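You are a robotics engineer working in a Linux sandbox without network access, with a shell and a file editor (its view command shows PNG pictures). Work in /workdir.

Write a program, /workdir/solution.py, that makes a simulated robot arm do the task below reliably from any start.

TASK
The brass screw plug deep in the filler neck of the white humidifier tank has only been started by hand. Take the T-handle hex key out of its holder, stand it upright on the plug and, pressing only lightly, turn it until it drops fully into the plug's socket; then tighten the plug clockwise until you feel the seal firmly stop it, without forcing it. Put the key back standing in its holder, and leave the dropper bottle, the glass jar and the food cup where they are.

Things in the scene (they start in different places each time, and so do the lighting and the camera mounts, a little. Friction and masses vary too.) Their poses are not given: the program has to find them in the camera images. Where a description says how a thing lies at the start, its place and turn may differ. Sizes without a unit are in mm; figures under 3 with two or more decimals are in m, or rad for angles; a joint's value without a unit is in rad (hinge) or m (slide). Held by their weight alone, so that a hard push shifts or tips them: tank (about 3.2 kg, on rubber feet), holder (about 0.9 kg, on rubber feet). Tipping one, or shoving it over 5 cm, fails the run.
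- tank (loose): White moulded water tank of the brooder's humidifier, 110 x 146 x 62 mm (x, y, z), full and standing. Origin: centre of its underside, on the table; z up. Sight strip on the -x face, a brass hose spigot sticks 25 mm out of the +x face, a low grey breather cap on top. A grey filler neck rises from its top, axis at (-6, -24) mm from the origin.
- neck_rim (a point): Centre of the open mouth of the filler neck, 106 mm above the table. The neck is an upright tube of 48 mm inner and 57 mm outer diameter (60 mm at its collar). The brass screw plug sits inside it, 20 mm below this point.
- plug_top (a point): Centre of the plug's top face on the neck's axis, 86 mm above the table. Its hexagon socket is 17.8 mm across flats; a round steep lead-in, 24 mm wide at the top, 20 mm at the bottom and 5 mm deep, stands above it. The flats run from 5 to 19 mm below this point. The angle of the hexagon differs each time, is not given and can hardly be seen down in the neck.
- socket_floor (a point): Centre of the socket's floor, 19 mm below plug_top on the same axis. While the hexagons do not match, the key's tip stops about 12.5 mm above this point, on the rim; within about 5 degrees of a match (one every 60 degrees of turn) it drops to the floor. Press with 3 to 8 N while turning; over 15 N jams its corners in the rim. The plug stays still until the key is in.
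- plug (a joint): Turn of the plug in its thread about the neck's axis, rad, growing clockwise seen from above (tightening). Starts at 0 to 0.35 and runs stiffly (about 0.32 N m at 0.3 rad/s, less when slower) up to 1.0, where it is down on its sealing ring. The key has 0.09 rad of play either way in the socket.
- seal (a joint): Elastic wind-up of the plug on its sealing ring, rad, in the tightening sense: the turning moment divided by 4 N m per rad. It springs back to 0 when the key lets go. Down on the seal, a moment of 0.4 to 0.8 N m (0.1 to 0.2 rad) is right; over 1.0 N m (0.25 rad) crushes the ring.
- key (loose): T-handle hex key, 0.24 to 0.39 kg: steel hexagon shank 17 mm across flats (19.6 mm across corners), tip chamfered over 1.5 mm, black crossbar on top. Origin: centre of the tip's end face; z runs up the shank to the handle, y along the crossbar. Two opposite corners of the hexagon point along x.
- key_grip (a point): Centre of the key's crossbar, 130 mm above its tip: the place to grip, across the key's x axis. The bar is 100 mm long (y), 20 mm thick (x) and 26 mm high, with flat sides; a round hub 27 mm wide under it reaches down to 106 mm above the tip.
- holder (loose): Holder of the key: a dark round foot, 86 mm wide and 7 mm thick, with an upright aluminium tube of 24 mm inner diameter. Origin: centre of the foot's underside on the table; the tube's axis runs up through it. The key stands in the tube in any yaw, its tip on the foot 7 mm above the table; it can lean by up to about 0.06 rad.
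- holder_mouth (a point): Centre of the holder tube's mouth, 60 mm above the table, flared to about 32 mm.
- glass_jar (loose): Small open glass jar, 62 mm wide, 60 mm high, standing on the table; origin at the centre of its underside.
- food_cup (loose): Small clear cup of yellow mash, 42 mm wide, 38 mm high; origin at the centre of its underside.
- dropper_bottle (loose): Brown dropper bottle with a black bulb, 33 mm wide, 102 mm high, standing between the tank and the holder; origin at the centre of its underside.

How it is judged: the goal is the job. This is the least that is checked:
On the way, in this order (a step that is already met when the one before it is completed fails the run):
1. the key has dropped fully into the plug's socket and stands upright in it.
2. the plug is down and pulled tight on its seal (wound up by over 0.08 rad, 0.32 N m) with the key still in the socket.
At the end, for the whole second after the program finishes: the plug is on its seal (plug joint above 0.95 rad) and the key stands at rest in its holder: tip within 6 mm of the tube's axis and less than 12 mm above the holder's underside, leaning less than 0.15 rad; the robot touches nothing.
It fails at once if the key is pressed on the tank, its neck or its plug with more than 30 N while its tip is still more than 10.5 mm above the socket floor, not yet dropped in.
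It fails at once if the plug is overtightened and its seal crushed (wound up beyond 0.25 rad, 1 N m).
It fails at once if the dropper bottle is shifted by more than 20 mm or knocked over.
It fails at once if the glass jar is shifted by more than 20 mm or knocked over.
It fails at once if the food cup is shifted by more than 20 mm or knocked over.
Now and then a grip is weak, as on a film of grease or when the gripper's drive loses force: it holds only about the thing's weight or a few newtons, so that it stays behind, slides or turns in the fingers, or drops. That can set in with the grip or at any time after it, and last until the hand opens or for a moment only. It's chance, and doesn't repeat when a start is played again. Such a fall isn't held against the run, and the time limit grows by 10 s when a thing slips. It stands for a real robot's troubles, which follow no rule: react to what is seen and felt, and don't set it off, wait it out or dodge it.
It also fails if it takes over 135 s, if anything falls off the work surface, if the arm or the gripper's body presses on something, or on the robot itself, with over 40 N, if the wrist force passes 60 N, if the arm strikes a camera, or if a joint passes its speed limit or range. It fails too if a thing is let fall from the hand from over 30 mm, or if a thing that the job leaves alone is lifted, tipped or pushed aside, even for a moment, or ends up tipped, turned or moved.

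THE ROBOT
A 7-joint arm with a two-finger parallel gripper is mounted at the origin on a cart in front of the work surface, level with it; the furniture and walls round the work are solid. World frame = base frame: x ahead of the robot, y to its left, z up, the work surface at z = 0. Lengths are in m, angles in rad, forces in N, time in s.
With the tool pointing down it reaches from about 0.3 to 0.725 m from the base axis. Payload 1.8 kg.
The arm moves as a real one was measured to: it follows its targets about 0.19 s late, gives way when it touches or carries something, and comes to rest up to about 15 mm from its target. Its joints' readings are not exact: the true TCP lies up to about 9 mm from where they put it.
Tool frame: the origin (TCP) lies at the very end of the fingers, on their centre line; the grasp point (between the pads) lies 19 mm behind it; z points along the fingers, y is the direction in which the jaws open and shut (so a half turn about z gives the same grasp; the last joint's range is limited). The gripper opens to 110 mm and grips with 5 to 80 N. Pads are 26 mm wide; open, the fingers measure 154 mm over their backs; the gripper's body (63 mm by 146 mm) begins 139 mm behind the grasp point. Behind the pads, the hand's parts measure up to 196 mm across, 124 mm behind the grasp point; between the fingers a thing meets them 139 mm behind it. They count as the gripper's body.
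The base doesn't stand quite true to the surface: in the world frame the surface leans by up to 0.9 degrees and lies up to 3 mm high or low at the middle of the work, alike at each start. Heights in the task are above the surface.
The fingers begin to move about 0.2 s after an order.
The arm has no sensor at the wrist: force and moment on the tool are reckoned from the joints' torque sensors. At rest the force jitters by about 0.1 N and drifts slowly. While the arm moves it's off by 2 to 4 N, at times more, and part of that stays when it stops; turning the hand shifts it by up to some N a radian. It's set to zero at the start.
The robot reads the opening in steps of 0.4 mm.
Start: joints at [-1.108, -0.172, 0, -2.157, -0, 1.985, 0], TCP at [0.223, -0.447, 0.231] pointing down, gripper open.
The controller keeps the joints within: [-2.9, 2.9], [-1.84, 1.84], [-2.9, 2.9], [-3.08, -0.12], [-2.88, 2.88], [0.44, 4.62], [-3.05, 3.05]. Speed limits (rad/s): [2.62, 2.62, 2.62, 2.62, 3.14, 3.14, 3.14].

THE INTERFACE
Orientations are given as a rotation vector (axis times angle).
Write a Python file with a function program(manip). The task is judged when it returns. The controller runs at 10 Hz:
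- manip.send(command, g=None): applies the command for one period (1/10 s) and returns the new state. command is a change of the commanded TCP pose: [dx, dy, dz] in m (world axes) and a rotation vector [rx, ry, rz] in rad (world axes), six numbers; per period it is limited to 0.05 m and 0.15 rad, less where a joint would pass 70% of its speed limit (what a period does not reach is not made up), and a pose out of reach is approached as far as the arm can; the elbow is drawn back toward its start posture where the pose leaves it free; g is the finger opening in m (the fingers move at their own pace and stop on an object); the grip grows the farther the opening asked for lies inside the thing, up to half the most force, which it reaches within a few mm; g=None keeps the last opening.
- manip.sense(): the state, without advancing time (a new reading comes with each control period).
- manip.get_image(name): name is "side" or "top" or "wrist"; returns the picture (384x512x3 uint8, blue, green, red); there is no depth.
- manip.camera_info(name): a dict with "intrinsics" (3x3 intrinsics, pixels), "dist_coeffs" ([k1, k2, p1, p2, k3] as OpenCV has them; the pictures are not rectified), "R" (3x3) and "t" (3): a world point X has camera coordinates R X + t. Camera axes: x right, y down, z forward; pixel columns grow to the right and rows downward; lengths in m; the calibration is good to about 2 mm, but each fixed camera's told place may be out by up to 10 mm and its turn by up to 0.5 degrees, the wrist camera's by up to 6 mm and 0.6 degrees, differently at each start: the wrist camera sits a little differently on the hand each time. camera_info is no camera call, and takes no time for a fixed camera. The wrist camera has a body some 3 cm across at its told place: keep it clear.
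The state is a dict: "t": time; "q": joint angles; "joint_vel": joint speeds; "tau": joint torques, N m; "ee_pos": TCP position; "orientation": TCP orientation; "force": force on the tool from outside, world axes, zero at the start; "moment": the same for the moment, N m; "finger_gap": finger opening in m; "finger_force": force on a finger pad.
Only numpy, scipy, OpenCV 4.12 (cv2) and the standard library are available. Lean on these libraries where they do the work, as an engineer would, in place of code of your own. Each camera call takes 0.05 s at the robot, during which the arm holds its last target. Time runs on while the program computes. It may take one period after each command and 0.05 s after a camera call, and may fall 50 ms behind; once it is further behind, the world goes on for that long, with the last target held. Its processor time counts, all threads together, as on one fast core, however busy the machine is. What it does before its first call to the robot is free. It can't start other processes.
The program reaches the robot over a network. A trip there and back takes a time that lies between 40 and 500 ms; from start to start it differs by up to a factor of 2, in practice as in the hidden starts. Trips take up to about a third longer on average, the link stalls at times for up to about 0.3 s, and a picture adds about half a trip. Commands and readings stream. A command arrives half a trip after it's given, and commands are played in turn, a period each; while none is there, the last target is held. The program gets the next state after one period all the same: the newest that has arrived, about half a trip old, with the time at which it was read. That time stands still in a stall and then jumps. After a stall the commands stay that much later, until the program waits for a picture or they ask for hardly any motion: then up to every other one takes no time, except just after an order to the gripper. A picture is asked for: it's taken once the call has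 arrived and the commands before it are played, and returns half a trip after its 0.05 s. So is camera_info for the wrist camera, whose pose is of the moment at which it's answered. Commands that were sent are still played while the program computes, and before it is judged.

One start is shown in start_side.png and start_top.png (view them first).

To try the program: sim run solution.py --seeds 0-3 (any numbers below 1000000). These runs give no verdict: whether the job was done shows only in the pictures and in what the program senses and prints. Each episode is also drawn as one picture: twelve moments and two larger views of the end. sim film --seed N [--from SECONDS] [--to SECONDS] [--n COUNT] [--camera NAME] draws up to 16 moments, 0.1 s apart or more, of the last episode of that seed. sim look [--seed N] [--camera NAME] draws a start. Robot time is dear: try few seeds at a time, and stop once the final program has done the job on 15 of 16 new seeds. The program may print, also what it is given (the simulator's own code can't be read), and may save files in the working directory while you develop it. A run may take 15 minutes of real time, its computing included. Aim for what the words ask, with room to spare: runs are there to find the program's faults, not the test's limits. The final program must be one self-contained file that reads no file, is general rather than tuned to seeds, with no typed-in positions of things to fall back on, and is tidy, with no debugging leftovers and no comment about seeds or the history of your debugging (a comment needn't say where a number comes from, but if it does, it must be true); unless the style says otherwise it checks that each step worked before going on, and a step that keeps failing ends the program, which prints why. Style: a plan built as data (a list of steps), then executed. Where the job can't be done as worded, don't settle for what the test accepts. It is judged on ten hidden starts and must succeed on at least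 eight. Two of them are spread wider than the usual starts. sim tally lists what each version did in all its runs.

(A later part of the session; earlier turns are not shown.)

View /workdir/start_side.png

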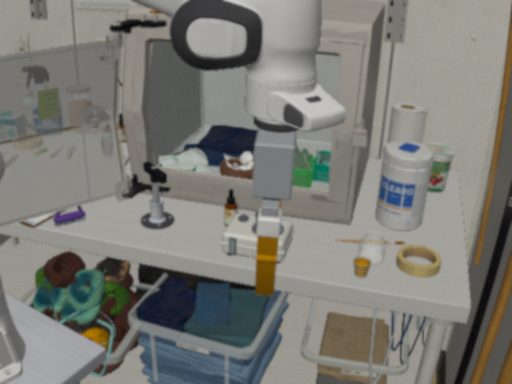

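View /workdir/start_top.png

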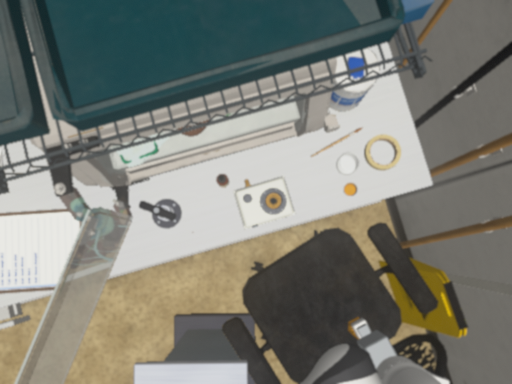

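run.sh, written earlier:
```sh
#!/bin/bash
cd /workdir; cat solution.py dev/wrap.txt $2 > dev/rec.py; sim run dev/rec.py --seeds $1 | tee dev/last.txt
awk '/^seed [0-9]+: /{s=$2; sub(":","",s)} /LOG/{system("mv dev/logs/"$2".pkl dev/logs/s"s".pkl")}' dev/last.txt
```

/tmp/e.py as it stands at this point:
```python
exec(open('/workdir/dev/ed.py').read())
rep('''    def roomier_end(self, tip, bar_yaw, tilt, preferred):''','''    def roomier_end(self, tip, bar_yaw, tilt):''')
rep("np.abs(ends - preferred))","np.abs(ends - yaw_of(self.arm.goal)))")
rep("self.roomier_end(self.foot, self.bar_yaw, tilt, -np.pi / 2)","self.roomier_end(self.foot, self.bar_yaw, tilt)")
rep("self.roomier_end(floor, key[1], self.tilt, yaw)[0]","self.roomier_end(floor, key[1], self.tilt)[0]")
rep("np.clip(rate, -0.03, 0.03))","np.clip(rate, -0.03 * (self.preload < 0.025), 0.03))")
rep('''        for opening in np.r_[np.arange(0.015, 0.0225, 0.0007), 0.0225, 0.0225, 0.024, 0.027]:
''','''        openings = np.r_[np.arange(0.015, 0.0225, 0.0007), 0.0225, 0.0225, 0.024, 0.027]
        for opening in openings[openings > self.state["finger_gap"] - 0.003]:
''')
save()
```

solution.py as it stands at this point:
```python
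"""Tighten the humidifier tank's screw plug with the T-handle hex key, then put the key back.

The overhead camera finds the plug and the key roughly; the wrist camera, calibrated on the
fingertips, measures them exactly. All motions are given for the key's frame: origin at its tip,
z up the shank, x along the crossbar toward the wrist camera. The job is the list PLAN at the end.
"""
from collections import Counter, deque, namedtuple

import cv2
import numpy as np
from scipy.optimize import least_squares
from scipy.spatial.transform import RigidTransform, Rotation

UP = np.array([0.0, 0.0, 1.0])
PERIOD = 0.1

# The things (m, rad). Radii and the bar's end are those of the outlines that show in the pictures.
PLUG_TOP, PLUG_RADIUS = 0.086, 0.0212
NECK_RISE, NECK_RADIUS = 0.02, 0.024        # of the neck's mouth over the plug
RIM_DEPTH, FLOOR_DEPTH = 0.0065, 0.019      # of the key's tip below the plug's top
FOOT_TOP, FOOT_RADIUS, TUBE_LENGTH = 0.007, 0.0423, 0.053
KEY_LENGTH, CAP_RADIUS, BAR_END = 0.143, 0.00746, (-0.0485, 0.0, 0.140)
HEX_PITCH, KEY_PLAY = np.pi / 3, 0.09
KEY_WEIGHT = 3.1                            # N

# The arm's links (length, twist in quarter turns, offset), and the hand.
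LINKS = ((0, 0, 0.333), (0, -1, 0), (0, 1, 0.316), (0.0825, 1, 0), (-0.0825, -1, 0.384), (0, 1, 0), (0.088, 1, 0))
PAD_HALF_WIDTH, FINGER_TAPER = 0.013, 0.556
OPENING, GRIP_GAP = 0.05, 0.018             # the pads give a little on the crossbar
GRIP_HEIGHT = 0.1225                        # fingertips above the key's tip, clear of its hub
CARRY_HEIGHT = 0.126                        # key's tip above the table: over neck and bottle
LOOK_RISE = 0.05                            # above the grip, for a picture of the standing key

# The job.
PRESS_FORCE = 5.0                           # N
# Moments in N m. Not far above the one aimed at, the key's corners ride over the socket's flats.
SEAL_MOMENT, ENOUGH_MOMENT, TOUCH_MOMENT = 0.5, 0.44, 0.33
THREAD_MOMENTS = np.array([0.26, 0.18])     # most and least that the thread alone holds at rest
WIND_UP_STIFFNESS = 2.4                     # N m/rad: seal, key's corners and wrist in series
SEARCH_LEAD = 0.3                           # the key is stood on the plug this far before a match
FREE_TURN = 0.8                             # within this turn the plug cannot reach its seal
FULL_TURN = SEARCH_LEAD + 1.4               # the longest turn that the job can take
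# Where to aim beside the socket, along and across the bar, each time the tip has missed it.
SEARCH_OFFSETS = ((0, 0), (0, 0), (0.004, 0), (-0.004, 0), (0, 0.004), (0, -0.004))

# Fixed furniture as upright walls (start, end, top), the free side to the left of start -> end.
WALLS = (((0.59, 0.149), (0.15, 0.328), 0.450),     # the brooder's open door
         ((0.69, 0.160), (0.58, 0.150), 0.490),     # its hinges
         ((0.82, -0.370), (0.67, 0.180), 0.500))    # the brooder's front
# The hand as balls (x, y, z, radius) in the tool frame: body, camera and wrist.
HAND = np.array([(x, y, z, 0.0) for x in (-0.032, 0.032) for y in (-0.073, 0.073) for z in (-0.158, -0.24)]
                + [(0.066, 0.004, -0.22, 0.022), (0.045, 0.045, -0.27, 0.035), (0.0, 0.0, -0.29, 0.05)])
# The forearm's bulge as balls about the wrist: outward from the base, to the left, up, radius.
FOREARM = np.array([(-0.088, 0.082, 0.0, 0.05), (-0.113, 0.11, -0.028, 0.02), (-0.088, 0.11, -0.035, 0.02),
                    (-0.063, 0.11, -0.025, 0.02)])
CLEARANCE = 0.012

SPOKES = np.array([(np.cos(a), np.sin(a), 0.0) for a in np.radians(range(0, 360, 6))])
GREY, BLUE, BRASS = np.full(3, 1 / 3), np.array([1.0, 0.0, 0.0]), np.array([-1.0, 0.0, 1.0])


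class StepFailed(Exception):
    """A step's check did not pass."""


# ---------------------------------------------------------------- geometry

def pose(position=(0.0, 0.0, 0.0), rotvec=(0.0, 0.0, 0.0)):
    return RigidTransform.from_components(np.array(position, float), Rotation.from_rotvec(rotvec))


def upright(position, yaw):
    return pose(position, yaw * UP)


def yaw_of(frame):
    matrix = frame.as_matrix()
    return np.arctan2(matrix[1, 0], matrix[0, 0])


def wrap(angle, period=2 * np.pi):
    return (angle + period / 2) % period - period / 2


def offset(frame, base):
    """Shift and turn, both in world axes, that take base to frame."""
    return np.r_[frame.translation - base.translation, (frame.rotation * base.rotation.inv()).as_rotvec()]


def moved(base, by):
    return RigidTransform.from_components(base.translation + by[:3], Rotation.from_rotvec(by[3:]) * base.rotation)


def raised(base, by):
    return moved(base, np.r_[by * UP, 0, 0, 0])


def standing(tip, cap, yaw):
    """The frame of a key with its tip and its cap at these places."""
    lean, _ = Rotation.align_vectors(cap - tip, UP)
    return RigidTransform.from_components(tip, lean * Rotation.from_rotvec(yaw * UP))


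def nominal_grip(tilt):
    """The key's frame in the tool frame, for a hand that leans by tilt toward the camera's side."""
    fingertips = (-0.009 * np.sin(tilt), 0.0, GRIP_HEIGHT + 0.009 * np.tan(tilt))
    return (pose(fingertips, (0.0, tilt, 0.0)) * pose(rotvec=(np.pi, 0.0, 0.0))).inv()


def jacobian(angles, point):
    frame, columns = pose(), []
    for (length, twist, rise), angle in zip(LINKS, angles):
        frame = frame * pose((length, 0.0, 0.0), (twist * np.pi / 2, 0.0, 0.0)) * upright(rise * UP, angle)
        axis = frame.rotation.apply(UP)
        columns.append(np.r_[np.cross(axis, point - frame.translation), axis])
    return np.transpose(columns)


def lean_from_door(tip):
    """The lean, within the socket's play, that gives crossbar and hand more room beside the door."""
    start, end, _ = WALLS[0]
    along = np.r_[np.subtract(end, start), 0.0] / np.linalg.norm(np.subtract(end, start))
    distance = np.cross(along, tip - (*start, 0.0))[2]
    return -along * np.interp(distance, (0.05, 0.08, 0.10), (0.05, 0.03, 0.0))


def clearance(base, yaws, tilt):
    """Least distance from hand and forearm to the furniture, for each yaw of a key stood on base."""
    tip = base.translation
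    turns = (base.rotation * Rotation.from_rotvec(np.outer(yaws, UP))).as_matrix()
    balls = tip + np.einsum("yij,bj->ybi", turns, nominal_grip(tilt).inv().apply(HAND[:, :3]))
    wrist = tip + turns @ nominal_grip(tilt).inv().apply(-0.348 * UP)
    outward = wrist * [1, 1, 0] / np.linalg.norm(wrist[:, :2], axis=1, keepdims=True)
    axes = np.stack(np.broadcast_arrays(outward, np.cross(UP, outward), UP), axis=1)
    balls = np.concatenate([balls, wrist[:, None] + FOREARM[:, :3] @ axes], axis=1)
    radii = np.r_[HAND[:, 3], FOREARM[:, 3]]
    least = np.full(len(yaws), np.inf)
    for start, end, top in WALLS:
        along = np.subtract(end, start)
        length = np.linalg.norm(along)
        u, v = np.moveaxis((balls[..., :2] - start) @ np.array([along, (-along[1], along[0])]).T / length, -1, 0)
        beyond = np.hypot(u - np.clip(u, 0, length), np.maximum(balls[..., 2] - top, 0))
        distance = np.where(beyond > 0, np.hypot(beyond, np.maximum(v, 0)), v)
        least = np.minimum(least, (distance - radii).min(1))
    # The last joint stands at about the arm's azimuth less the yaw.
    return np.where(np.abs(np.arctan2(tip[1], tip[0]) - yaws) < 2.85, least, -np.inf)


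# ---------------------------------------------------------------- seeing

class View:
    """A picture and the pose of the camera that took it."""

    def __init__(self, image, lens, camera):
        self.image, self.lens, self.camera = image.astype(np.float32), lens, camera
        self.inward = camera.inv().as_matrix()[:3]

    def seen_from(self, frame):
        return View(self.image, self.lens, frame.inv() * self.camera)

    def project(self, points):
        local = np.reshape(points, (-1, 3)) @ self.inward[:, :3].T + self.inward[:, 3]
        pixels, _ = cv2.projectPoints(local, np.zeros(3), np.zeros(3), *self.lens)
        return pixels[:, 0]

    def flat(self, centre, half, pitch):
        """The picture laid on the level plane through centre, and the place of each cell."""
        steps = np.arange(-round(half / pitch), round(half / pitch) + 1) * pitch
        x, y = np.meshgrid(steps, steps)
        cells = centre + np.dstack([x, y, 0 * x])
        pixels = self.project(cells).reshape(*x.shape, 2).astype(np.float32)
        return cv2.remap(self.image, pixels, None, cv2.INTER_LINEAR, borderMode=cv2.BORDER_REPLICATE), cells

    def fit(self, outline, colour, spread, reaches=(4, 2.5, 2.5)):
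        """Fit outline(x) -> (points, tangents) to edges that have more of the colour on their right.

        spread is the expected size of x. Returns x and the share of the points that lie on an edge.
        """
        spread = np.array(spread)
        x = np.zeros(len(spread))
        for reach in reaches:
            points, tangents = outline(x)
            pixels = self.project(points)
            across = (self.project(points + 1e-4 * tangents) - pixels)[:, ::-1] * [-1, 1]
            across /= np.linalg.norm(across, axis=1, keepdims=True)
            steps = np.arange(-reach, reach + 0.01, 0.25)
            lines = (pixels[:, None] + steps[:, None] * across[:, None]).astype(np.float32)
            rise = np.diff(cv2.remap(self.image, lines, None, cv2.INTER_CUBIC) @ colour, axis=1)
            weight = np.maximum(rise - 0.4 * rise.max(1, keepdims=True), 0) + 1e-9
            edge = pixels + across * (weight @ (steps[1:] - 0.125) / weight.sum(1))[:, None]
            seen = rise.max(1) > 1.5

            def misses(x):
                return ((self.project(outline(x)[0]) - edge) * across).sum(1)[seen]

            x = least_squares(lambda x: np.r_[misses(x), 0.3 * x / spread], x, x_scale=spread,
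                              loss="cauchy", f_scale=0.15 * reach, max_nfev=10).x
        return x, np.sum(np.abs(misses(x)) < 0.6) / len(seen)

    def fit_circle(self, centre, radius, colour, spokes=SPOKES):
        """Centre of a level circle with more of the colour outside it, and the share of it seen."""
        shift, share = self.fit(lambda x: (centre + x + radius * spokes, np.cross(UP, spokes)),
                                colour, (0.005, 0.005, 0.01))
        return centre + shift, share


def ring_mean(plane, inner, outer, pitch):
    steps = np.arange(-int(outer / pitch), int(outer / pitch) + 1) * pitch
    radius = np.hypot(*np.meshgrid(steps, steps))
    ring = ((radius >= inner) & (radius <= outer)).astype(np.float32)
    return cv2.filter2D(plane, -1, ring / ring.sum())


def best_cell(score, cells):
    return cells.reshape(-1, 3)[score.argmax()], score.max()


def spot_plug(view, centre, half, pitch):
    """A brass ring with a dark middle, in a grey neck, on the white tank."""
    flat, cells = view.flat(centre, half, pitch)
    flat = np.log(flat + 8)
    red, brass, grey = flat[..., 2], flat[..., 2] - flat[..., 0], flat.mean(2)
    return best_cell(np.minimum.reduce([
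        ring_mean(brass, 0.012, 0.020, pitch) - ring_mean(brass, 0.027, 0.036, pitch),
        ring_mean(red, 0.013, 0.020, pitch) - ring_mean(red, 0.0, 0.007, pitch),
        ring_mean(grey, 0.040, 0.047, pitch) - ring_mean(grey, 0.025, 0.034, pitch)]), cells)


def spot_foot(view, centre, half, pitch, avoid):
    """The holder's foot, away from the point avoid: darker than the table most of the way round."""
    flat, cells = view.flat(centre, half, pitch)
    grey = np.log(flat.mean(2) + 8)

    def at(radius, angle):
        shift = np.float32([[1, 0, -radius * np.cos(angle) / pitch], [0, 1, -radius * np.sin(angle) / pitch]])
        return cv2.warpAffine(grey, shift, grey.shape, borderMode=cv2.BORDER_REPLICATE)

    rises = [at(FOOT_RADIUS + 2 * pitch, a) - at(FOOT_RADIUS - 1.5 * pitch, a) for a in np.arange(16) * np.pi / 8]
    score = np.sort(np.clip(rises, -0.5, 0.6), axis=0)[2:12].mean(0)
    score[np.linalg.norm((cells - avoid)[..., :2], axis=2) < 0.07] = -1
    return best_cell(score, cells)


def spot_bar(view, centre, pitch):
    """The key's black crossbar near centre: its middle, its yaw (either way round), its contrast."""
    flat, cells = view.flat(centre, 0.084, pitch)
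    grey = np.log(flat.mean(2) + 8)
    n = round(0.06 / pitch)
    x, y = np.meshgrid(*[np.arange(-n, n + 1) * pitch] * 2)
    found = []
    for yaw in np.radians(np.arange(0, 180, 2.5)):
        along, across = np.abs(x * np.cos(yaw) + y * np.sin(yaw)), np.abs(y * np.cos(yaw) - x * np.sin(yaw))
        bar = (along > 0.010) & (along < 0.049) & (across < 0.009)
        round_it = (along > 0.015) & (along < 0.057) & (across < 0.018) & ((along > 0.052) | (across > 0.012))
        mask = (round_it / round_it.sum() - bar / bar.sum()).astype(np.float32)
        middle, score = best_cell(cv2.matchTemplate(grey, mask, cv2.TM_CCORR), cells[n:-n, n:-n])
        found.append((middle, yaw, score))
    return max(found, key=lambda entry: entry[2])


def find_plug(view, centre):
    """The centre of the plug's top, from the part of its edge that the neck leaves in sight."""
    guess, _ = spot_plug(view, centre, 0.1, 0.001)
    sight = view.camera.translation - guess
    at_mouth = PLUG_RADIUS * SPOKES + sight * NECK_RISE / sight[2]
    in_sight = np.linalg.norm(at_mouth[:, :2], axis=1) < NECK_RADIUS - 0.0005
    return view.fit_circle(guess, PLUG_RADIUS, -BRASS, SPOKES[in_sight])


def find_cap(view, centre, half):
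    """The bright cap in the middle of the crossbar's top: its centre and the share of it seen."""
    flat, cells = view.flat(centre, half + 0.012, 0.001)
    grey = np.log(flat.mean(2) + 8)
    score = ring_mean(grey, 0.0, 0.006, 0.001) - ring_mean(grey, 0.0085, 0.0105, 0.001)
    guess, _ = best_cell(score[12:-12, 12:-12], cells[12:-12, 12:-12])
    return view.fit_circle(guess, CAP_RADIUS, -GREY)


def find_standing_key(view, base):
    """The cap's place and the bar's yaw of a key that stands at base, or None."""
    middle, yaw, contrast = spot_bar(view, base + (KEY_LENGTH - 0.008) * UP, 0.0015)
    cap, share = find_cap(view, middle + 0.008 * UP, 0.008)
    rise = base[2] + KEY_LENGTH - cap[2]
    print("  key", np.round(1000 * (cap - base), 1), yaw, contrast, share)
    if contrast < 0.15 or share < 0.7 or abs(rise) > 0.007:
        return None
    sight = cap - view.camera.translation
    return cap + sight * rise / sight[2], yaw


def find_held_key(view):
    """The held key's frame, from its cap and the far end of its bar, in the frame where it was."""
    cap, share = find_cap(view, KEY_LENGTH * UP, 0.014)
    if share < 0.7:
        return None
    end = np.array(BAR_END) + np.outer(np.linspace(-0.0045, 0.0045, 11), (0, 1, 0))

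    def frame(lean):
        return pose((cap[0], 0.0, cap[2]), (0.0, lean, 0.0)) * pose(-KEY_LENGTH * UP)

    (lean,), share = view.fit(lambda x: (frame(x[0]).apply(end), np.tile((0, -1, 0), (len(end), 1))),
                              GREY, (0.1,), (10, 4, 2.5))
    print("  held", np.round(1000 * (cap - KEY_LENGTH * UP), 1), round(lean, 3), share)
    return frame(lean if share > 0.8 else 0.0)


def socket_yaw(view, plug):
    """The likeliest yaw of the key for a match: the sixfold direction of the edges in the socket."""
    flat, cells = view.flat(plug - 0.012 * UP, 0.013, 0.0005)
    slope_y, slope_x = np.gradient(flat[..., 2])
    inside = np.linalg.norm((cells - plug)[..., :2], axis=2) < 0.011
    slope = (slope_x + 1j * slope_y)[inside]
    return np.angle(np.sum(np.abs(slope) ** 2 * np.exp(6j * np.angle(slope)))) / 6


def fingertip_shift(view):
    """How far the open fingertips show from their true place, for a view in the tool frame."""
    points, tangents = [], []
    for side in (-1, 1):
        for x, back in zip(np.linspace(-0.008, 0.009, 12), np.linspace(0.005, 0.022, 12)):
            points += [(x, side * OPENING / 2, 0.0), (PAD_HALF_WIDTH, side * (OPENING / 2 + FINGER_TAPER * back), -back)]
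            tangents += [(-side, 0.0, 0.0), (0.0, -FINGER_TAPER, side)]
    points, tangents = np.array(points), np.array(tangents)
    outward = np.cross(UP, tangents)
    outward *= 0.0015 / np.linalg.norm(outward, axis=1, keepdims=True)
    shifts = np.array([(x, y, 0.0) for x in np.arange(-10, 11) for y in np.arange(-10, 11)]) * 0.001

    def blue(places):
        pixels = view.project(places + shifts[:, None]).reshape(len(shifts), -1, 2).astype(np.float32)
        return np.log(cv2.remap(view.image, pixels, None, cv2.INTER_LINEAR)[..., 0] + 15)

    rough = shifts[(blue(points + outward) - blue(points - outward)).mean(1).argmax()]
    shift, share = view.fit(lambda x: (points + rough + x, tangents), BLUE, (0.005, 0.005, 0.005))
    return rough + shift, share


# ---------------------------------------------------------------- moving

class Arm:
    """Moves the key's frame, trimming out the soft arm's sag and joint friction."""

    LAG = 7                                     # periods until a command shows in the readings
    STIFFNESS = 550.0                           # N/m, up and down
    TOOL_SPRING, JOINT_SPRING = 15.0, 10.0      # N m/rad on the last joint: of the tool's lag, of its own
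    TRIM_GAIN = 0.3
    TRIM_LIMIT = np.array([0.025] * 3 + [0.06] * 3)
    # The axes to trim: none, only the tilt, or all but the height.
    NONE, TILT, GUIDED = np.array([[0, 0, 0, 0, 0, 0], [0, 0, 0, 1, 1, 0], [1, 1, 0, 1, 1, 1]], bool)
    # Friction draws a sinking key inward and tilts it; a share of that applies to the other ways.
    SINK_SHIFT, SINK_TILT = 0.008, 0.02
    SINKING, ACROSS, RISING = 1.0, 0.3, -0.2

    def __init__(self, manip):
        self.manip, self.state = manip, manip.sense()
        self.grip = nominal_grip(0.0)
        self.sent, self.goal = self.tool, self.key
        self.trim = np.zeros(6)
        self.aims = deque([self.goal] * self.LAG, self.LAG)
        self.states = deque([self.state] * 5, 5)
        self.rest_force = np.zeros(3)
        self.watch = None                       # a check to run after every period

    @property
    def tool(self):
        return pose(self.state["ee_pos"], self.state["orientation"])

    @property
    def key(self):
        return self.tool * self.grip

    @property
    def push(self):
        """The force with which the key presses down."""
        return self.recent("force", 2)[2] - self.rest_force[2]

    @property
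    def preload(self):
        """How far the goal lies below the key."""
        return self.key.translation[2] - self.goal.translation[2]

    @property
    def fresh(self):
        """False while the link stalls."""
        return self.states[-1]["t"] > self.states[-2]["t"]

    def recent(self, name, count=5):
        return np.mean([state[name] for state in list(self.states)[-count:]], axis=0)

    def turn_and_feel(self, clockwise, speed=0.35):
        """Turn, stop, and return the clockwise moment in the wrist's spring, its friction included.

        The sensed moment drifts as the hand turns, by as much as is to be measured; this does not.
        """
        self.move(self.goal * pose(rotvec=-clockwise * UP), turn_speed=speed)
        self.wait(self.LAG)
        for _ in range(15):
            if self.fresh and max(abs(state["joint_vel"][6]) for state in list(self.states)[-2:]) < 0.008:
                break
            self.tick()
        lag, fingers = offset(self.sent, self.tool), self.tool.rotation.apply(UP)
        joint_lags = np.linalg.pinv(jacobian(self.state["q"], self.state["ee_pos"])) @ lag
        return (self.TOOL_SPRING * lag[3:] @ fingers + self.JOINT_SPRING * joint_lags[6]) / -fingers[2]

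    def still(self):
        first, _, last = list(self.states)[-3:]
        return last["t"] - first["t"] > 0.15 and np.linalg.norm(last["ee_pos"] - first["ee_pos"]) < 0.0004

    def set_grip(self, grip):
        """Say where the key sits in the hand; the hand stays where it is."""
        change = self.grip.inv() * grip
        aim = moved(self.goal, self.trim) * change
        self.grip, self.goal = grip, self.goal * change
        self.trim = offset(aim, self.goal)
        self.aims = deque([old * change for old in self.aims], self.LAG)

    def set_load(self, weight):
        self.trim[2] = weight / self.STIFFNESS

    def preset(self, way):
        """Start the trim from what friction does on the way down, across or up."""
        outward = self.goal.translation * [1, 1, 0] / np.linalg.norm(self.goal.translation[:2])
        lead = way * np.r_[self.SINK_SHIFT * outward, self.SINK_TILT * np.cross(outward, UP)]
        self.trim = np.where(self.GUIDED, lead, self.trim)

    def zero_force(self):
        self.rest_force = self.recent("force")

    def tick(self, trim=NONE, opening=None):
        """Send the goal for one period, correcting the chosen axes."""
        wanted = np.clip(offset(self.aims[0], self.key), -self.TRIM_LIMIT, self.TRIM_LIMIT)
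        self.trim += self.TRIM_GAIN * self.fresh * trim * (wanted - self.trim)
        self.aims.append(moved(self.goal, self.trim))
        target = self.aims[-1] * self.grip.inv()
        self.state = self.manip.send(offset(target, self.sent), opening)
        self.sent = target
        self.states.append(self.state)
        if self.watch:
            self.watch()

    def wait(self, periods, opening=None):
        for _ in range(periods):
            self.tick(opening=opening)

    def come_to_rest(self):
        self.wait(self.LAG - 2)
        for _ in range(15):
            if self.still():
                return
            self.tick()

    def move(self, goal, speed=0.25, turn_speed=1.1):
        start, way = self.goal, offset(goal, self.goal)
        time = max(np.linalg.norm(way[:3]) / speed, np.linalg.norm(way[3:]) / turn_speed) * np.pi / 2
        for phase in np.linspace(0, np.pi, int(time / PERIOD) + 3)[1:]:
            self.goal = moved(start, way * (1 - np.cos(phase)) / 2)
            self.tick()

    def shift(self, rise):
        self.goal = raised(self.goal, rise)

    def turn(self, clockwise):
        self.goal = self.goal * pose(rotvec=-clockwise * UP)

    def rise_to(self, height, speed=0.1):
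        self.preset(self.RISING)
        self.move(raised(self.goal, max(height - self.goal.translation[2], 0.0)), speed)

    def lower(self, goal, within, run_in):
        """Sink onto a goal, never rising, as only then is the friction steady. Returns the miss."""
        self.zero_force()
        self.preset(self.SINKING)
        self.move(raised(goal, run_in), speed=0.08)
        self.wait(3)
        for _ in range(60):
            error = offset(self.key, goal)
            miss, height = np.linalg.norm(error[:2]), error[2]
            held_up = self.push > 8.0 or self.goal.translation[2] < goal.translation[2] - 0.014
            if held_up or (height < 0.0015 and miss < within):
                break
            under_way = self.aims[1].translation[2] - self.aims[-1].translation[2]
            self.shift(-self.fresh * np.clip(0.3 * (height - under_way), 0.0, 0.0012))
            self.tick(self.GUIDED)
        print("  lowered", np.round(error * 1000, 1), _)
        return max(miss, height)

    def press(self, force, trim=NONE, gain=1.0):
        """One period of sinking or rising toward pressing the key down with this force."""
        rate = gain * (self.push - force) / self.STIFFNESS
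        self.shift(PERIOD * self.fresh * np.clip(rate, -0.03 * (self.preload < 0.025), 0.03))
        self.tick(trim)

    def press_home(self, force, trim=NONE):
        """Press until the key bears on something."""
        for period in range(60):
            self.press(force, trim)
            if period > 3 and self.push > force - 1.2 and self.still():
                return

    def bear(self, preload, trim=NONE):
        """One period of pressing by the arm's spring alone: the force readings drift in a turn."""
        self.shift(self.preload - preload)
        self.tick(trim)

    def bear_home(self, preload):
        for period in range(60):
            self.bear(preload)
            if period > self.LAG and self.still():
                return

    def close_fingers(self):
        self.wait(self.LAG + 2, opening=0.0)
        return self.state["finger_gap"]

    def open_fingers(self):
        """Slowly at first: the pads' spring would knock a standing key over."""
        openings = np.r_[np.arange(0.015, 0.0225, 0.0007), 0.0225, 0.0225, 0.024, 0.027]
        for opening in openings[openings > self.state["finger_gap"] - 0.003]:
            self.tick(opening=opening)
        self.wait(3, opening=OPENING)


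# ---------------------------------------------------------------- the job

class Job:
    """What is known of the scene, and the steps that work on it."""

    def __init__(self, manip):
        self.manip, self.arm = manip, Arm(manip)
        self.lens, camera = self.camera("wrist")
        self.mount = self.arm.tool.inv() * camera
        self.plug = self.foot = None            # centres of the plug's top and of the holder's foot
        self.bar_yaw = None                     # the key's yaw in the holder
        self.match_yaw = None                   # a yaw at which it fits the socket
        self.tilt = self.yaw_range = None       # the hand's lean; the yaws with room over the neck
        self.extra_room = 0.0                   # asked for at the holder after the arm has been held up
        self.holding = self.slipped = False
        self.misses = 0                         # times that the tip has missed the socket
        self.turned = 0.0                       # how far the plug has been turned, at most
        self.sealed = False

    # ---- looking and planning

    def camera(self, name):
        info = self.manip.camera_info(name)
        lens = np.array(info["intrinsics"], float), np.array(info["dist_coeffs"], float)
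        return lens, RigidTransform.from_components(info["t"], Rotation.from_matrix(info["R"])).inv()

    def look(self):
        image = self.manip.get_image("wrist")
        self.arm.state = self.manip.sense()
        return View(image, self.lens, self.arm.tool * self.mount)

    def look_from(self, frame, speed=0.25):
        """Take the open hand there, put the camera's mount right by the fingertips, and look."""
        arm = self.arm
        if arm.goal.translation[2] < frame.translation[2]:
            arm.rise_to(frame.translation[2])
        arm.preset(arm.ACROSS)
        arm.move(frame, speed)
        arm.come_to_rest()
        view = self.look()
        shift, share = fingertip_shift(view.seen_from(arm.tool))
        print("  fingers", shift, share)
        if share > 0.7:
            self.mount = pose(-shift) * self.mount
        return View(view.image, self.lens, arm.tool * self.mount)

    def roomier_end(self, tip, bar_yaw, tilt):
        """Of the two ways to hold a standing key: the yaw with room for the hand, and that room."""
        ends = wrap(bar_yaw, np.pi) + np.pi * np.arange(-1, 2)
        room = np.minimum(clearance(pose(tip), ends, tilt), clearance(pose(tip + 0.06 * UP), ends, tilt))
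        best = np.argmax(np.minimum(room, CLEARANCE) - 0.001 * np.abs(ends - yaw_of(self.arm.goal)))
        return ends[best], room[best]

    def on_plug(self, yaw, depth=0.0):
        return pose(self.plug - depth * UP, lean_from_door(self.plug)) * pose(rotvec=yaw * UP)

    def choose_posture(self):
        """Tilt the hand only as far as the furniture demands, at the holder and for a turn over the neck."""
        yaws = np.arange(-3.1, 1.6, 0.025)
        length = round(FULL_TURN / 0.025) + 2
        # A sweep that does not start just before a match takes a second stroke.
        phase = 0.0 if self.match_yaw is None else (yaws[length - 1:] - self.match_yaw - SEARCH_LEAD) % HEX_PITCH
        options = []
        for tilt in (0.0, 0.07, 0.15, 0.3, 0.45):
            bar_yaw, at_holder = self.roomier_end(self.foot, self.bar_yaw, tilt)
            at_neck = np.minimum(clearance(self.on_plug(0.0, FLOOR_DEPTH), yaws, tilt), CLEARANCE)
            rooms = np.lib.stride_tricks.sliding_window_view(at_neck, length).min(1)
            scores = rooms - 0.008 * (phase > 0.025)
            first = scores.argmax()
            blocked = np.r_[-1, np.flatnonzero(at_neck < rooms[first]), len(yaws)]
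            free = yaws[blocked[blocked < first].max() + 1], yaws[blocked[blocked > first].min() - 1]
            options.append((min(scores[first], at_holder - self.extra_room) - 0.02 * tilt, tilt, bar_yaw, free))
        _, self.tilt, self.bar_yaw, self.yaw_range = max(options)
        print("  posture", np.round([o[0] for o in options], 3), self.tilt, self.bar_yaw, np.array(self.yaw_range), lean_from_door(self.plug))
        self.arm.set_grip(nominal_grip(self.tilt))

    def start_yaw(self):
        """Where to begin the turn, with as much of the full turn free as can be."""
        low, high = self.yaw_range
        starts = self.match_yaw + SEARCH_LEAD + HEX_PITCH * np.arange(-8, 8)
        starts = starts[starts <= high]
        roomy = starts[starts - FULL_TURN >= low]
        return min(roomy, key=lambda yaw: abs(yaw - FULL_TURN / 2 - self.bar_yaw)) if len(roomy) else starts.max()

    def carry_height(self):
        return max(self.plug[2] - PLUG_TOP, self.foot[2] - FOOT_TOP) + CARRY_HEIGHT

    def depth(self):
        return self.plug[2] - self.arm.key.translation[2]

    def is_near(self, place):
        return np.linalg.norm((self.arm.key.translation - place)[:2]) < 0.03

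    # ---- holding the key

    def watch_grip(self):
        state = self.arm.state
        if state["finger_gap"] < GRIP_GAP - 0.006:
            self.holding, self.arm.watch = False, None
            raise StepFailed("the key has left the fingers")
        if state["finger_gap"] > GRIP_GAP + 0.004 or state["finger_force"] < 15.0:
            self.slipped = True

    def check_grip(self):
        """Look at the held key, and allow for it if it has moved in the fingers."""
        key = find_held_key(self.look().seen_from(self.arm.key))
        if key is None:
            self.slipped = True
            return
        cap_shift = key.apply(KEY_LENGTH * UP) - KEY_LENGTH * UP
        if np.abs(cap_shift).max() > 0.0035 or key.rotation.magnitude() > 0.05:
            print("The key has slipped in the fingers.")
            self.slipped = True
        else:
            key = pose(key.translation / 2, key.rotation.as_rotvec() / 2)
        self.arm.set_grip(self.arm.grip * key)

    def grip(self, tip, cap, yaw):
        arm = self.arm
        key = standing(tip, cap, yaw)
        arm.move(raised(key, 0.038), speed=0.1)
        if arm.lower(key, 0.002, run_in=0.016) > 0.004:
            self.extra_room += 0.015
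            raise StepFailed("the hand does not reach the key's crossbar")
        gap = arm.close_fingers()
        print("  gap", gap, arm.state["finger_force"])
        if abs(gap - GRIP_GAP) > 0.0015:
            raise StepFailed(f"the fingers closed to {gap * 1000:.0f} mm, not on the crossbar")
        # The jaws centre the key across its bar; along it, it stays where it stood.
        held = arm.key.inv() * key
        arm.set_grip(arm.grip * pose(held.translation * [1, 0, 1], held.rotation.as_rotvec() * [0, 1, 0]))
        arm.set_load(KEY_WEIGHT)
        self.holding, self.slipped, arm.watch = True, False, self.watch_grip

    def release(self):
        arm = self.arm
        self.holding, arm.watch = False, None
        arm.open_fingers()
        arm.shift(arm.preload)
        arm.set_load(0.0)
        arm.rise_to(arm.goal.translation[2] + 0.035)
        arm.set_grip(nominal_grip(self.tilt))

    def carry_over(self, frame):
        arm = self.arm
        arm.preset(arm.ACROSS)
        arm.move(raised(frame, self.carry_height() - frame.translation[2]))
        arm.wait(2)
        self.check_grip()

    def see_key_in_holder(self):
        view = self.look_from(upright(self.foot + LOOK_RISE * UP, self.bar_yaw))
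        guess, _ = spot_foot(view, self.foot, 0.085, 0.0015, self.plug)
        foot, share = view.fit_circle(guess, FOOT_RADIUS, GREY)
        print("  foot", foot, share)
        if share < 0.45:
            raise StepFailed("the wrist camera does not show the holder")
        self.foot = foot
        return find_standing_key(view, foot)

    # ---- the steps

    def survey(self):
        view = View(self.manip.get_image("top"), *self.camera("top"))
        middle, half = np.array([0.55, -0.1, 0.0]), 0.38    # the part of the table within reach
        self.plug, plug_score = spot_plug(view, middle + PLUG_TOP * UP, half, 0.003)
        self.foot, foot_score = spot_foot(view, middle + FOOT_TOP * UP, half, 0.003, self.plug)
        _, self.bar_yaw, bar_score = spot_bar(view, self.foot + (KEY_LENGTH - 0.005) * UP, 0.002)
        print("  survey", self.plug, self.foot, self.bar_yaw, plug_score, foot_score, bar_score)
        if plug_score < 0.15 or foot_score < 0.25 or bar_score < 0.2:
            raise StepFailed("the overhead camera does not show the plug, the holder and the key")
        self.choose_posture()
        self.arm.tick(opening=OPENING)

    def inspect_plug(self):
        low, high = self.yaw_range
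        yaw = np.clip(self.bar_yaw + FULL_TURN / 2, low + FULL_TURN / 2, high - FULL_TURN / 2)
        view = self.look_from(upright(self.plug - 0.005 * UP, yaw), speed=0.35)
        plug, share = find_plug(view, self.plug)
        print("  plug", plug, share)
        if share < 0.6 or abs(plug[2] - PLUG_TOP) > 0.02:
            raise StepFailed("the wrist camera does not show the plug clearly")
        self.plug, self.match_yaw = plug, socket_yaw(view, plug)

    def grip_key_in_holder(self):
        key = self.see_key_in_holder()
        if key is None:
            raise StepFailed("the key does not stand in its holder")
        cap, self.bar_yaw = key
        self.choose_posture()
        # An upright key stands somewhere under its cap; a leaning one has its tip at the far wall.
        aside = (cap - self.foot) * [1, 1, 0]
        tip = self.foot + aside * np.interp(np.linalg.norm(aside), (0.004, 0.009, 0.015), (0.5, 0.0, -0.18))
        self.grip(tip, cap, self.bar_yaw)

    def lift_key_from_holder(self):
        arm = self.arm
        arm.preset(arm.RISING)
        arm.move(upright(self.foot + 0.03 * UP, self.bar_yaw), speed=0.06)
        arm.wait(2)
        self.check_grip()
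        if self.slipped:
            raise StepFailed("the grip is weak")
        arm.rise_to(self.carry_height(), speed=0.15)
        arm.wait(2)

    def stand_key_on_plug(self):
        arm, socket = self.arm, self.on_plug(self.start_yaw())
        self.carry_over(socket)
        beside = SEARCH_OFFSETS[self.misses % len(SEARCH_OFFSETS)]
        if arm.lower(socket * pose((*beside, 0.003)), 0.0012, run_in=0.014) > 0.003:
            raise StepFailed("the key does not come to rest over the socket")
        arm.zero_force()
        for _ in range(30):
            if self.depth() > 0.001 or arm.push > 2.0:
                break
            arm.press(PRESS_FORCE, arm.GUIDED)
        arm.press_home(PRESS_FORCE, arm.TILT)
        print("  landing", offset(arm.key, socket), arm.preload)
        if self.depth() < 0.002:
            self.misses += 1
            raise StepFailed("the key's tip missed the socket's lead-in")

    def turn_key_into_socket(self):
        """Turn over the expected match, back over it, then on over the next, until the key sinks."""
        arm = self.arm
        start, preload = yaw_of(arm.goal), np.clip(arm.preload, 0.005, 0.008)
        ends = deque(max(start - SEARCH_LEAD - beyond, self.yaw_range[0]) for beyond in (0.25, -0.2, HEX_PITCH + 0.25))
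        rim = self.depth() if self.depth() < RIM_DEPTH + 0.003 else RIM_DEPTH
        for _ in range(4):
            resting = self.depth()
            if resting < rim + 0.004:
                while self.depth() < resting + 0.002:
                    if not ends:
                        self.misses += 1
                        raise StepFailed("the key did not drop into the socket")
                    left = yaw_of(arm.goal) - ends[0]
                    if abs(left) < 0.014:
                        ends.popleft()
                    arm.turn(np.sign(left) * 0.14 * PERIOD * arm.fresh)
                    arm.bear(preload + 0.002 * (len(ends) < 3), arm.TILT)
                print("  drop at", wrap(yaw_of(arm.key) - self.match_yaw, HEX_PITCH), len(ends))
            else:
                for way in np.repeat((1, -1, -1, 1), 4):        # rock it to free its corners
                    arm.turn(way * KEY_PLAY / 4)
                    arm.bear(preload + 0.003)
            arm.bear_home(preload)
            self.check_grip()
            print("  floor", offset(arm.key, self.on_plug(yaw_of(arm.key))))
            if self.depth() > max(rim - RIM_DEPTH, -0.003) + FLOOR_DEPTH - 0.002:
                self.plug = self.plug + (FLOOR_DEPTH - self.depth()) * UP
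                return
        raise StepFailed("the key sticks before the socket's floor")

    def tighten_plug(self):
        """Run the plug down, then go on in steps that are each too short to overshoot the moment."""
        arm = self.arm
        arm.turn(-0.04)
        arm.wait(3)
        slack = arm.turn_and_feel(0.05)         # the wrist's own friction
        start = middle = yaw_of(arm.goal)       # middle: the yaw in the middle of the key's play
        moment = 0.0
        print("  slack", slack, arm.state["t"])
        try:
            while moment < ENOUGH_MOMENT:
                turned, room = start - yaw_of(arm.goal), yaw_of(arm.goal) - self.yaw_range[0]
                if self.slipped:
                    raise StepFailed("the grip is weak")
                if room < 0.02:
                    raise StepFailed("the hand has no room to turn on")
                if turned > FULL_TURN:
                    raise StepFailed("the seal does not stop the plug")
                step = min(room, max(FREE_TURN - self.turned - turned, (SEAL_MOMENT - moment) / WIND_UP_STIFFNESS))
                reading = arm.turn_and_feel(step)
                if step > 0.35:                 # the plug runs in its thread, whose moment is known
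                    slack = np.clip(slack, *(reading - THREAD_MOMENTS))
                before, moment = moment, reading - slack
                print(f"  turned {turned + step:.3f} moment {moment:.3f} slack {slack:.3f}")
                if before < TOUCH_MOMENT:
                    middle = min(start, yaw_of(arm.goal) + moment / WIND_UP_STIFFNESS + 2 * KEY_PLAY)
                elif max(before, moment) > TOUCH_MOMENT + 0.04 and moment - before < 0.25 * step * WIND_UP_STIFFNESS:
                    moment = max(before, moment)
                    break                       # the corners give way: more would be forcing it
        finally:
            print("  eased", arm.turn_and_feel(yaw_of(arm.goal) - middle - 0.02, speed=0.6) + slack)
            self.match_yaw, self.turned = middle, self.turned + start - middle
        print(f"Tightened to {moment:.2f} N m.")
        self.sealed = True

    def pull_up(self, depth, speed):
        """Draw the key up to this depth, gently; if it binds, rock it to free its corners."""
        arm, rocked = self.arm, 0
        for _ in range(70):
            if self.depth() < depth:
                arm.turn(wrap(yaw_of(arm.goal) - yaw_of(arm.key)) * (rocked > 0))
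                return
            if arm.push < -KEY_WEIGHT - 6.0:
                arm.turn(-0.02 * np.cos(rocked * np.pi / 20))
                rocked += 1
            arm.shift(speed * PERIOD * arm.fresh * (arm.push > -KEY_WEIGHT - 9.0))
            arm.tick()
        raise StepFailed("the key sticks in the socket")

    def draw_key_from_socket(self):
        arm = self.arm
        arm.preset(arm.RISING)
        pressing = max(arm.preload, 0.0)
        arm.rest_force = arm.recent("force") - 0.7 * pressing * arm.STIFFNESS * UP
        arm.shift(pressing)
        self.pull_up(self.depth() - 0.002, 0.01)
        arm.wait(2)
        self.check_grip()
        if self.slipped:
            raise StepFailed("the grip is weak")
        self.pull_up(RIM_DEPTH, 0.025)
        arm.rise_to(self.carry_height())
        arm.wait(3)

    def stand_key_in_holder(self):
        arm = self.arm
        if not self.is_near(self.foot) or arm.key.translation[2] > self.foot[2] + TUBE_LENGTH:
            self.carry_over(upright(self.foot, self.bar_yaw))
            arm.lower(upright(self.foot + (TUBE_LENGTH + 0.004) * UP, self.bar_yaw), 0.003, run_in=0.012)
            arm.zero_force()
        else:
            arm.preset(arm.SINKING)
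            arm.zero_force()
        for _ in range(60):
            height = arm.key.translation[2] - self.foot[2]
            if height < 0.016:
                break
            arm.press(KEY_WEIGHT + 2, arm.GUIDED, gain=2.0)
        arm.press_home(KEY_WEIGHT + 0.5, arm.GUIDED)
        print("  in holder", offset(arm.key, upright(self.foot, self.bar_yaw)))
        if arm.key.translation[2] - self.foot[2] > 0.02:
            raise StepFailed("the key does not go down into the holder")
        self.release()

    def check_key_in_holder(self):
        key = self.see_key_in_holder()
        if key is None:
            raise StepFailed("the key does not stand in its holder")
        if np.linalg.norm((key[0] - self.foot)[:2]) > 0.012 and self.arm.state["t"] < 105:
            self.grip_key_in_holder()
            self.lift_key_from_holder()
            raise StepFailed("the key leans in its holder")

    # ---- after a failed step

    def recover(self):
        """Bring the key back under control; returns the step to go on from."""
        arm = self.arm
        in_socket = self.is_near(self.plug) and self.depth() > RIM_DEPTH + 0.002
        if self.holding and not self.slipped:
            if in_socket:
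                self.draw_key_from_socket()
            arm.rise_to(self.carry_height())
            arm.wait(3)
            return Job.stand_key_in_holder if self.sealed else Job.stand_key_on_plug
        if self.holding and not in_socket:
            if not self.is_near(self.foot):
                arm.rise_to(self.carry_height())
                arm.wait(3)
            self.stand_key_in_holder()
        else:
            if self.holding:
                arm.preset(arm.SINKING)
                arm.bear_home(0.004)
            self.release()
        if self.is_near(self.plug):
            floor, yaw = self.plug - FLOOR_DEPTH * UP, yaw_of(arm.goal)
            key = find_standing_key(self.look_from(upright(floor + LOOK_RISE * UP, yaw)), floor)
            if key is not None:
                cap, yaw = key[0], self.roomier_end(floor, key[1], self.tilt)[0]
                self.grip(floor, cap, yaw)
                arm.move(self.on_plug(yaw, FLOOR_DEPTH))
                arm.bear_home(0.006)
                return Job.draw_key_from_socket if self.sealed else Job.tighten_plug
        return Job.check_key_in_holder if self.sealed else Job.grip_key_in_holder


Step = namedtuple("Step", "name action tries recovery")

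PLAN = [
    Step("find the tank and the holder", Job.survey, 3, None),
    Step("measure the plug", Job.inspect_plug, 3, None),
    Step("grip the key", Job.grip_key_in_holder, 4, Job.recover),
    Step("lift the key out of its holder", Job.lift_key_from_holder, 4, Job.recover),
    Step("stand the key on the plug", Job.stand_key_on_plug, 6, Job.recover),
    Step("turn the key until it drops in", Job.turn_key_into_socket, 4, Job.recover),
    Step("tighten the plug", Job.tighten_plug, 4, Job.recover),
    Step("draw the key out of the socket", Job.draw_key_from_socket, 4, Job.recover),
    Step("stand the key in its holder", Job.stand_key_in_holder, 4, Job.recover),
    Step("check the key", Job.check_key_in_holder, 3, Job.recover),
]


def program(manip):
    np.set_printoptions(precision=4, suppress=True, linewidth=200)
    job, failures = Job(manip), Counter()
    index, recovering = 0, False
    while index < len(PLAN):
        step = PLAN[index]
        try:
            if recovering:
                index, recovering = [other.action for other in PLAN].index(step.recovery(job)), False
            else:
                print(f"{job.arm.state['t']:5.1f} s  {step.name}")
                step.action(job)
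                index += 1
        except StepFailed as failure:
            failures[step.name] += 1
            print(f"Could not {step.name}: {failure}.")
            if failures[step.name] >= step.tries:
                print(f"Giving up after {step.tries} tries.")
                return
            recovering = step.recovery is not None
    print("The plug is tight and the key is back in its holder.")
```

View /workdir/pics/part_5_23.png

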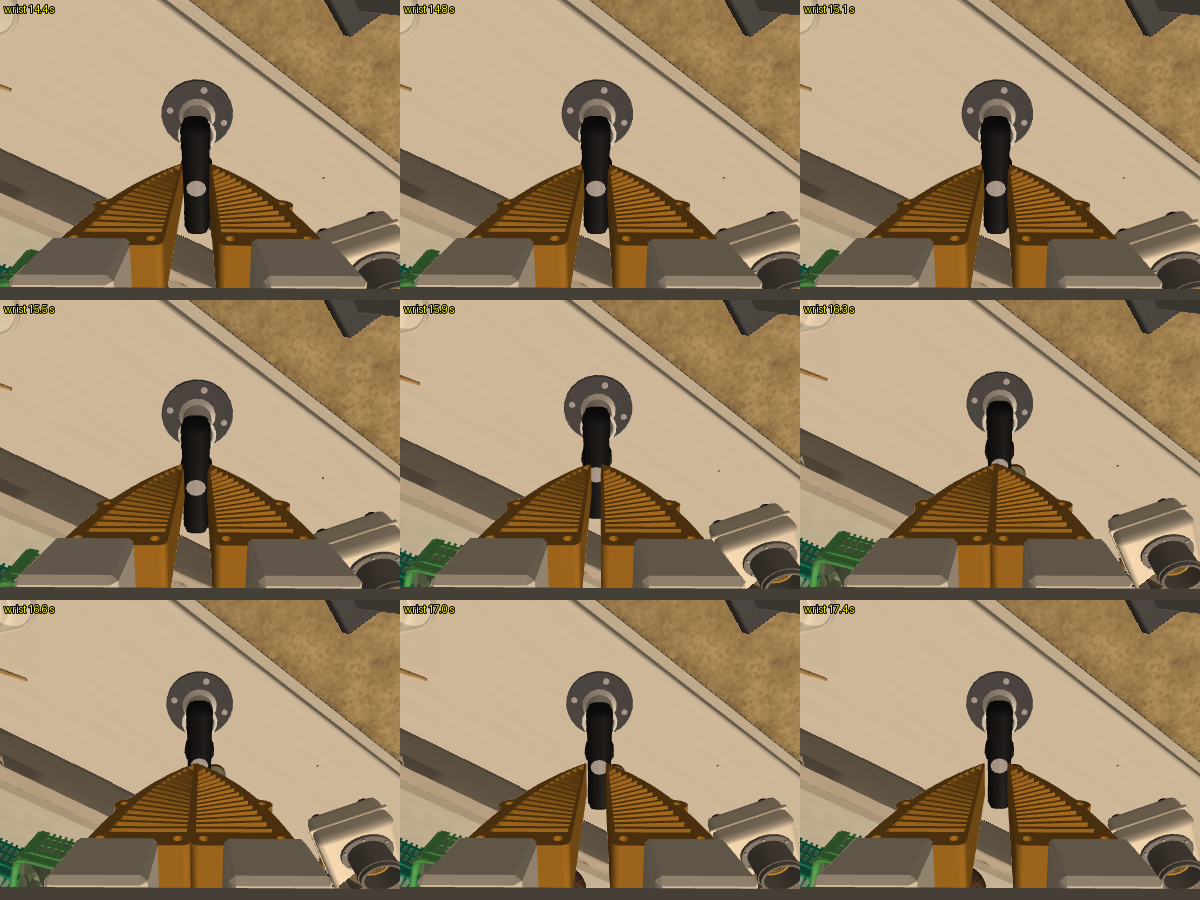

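```bash
cd /workdir && cat > /tmp/e.py <<'E'
exec(open('/workdir/dev/ed.py').read())
rep('state["finger_force"] < 15.0','state["finger_force"] < FIRM_GRIP')
rep('''GRIP_HEIGHT = 0.1225 ''','''FIRM_GRIP = 28.0                            # N on a pad
GRIP_HEIGHT = 0.1225 ''')
rep('''THREAD_MOMENTS = np.array([0.26, 0.18])     # most and least that the thread alone holds at rest
''','''THREAD_LEAST, THREAD_MOST = 0.18, 0.26      # what the thread alone holds at rest
''')
rep('''                if step > 0.35:                 # the plug runs in its thread, whose moment is known
                    slack = np.clip(slack, *(reading - THREAD_MOMENTS))
''','''                if turned + step > TAKE_UP:     # the thread's known moment corrects the slack
                    slack = min(slack, reading - THREAD_LEAST)
                if step > TAKE_UP:
                    slack = max(slack, reading - THREAD_MOST)
''')
rep('''FREE_TURN = 0.8 ''','''TAKE_UP = 0.35                              # after this turn the key is sure to drive the plug
FREE_TURN = 0.8 ''')
rep('''    def bear_home(self, preload):
        for period in range(60):
            self.bear(preload)
            if period > self.LAG and self.still():
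                return
''','''    def bear_home(self, preload, lowest):
        """Bear down until the key stops, or the fingers slide down it past the lowest it can go."""
        for period in range(60):
            self.bear(preload)
            if (period > self.LAG and self.still()) or self.key.translation[2] < lowest:
                return
''')
rep("            arm.bear_home(preload)\n","            self.seat(preload)\n")
rep("arm.bear_home(0.006)","self.seat(0.006)")
rep("arm.bear_home(0.004)","self.seat(0.004)")
rep('''    def carry_over(self, frame):''','''    def seat(self, preload):
        self.arm.bear_home(preload, self.plug[2] - FLOOR_DEPTH - 0.005)

    def carry_over(self, frame):''')
rep('''        rim = self.depth() if''','''        self.seat(preload)
        rim = self.depth() if''')
save()
E
python3 /tmp/e.py
cat > dev/inj.txt <<'E'

# ---- fault injection: FAULTS = [(tag prefix, delay s, opening, duration s)]
_send=_Rec.send
def _inj(s,c,g=None):
    t=s.m.sense()['t']
    if g is not None: s.want=g
    if getattr(s,'last_tag',None)!=s.tag: s.last_tag,s.tag_t=s.tag,t
    act=getattr(s,'active',None)
    if act is None and FAULTS and s.tag.startswith(FAULTS[0][0]) and t-s.tag_t>FAULTS[0][1]:
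        act=s.active=FAULTS.pop(0); s.on=t; _bi.print('   >>> fault',act,'%.1f'%t)
    if act:
        if s.want>0.0225 or t-s.on>act[3]: s.active=None; g=s.want
        else: g=max(act[2],s.want)
    return _send(s,c,g)
_Rec.send=_inj
E
(cat dev/inj.txt; echo "FAULTS=[('tighten',3.5,0.0205,99),('draw',0.3,0.021,99),('stand the key in',8.0,0.021,99)]") > dev/f1.txt; dev/run.sh 30 dev/f1.txt
(cat dev/inj.txt; echo "FAULTS=[('turn the key',1.2,0.0205,99)]
Arm.open_fingers=lambda self: self.wait(6,opening=OPENING)") > dev/f2.txt; dev/run.sh 31 dev/f2.txt
```

```text
seed 30: ran (88.21 s, 0.57 s of it while the program computed)
  peaks (forces smoothed over 0.04 s; joint_speed as a share of its limit): {'wrist_N': 4.22, 'joint_speed': 0.33}
  printed:
      0.0 s  find the tank and the holder
      survey [ 0.538 -0.028  0.086] [ 0.589 -0.256  0.007] 1.8325957145940461 0.50545645 0.5939148 0.8317333
      posture [0.012 0.011 0.009 0.006 0.003] 0.0 -1.308996938995747 [-2.9    1.575] [ 0. -0. -0.]
      0.8 s  measure the plug
      fingers [-0.0027 -0.0005  0.0022] 0.9583333333333334
      plug [ 0.5558 -0.0274  0.0879] 1.0
      4.6 s  grip the key
      fingers [ 0.0001  0.0001 -0.0006] 1.0
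      foot [ 0.6002 -0.2659  0.0061] 0.8166666666666667
      key [ -1.4   2.4 146.6] 1.8325957145940461 1.6033481 1.0
      posture [0.012 0.011 0.009 0.006 0.003] 0.0 -1.308996938995747 [-2.875  1.575] [ 0. -0. -0.]
      lowered [ 0.2  0.3  1.5  1.4 -0.7  0.1] 19
      gap 0.01773 41.0610912285847
     11.8 s  lift the key out of its holder
      held [-0.8 -0.1  1.4] -0.021 1.0
     14.7 s  stand the key on the plug
      held [-0.3 -0.1  1.1] -0.013 1.0
      lowered [ 0.1 -1.1  0.9 -2.7  2.7 -0.6] 15
      landing [ 0.0008 -0.0014 -0.0073 -0.0011 -0.0048 -0.0002] 0.006183779109697141
     22.4 s  turn the key until it drops in
      drop at 0.037388855933892184 3
      held [-0.1 -0.2  0.7] -0.01 1.0
      floor [ 0.0001 -0.0021 -0.019  -0.0037  0.005  -0.    ]
     27.3 s  tighten the plug
      slack 0.32552171687054016 28.6833
       >>> fault ('tighten', 3.5, 0.0205, 99) 30.9
      turned 0.800 moment 0.199 slack 0.326
      eased -0.010341660122852703
    Could not tighten the plug: the grip is weak. 34.8
      fingers [-0.0001  0.      0.0003] 0.9375
      key [ -0.9  -0.7 145.7] 1.5271630954950384 1.7109021 1.0
      lowered [-0.   0.2  1.3  0.4 -0.1 -0.9] 19
      gap 0.017336 40.00025313478318
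     44.8 s  tighten the plug
      slack 0.30440244953425916 46.1667
      turned 0.263 moment 0.193 slack 0.304
      turned 0.391 moment 0.201 slack 0.304
      turned 0.516 moment 0.202 slack 0.304
      turned 0.640 moment 0.204 slack 0.304
      turned 0.763 moment 0.331 slack 0.304
      turned 0.834 moment 0.405 slack 0.304
      turned 0.873 moment 0.444 slack 0.304
      eased -0.04280599374489663
    Tightened to 0.44 N m.
     59.2 s  draw the key out of the socket
       >>> fault ('draw', 0.3, 0.021, 99) 59.5
      held [ 0.9 -0.6 -7.6] -0.026 1.0
    The key has slipped in the fingers.
    Could not draw the key out of the socket: the grip is weak. 60.8
      fingers [ 0.0001 -0.     -0.0004] 1.0
      key [ -2.   -0.8 144.5] 1.090830782496456 1.7235632 1.0
      lowered [-0.8 -1.3  1.3 -4.6 -0.6 -2.6] 23
      gap 0.017336 39.999728278144175
     70.6 s  draw the key out of the socket
      held [-1.2 -0.2 -0.1] -0.028 1.0
     74.1 s  stand the key in its holder
      held [-0.6 -0.2  0.2] -0.022 1.0
      lowered [-1.5 -1.3  1.5 -4.7  4.  -0.7] 14
       >>> fault ('stand the key in', 8.0, 0.021, 99) 82.2
      in holder [ 0.0031 -0.0003  0.0076  0.     -0.0071 -0.0008]
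     85.0 s  check the key
      fingers [-0.      0.      0.0001] 1.0
      foot [ 0.5999 -0.2664  0.0056] 0.8666666666666667
      key [ -0.    3.  146.4] 1.8325957145940461 1.52128 1.0
    The plug is tight and the key is back in its holder.
    LOG 202332
seed 30 drawn, picture: /workdir/pics/film_23_30.png
1 run
seed 31: ran (72.73 s, 0.53 s of it while the program computed)
  peaks (forces smoothed over 0.04 s; joint_speed as a share of its limit): {'wrist_N': 4.39, 'joint_speed': 0.38}
  printed:
      0.0 s  find the tank and the holder
      survey [ 0.61  -0.283  0.086] [ 0.586 -0.106  0.007] 1.6144295580947547 0.41978312 0.5893898 0.7839814
      posture [0.012 0.011 0.009 0.006 0.003] 0.0 -1.5271630954950384 [-3.1    1.575] [ 0. -0. -0.]
      0.8 s  measure the plug
      fingers [ 0.0031  0.0048 -0.0017] 0.8125
      plug [ 0.6028 -0.3013  0.0852] 1.0
      5.0 s  grip the key
      fingers [-0.0002  0.     -0.0003] 0.8125
      foot [ 0.5799 -0.1196  0.0074] 0.7833333333333333
      key [  0.4   1.6 144.9] 1.6144295580947547 1.346898 1.0
      posture [0.012 0.011 0.009 0.006 0.003] 0.0 -1.5271630954950384 [-3.1    1.575] [ 0. -0. -0.]
      lowered [-0.8 -0.1  1.4 -1.1 -0.3 -2.6] 19
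      gap 0.01773 48.604621445447265
     12.0 s  lift the key out of its holder
      held [-1.   0.1  0.5] -0.011 1.0
     15.1 s  stand the key on the plug
      held [-0.4  0.1  0.6] -0.008 1.0
      lowered [-0.2 -0.6  1.1 -2.2  1.5 -0.4] 17
      landing [ 0.0009 -0.0004 -0.0066 -0.0001 -0.0041 -0.0007] 0.010607042019622787
     22.4 s  turn the key until it drops in
       >>> fault ('turn the key', 1.2, 0.0205, 99) 23.6
      drop at 0.067584796502131 3
      held [-1.6  0.  -2.8] -0.027 0.9090909090909091
      floor [-0.001   0.0004 -0.0183 -0.0062  0.0048 -0.    ]
     27.1 s  tighten the plug
      slack 0.29025519377329045 28.5583
      eased 0.09077864347119963
    Could not tighten the plug: the grip is weak. 29.4
      fingers [0.     0.     0.0002] 0.8958333333333334
      key [  0.5   1.6 144.4] 1.9198621771937625 1.3223206 1.0
      lowered [ 1.9 -0.   1.2  2.5 -0.6  1.5] 14
      gap 0.01773 40.543571070084
     38.2 s  tighten the plug
      slack 0.29509046071040784 39.6583
      turned 0.800 moment 0.222 slack 0.295
      turned 0.916 moment 0.194 slack 0.295
      turned 1.043 moment 0.183 slack 0.295
      turned 1.175 moment 0.180 slack 0.295
      turned 1.309 moment 0.388 slack 0.295
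      turned 1.355 moment 0.427 slack 0.295
      turned 1.386 moment 0.443 slack 0.295
      eased -0.09682392438955917
    Tightened to 0.44 N m.
     55.4 s  draw the key out of the socket
      held [-0.2  0.1 -0.1] -0.006 1.0
     58.9 s  stand the key in its holder
      held [0.  0.1 0.4] -0.007 1.0
      lowered [-1.1 -2.5  1.3 -7.   2.2  0.7] 16
      in holder [ 0.0002  0.0001  0.0008  0.0001 -0.0008 -0.    ]
     69.4 s  check the key
      fingers [-0.     -0.     -0.0002] 0.875
      foot [ 0.5795 -0.1193  0.0067] 0.8666666666666667
      key [ -1.5   0.3 145.8] 1.6144295580947547 1.3399556 1.0
    The plug is tight and the key is back in its holder.
    LOG 198793
seed 31 drawn, picture: /workdir/pics/film_24_31.png
1 run
```

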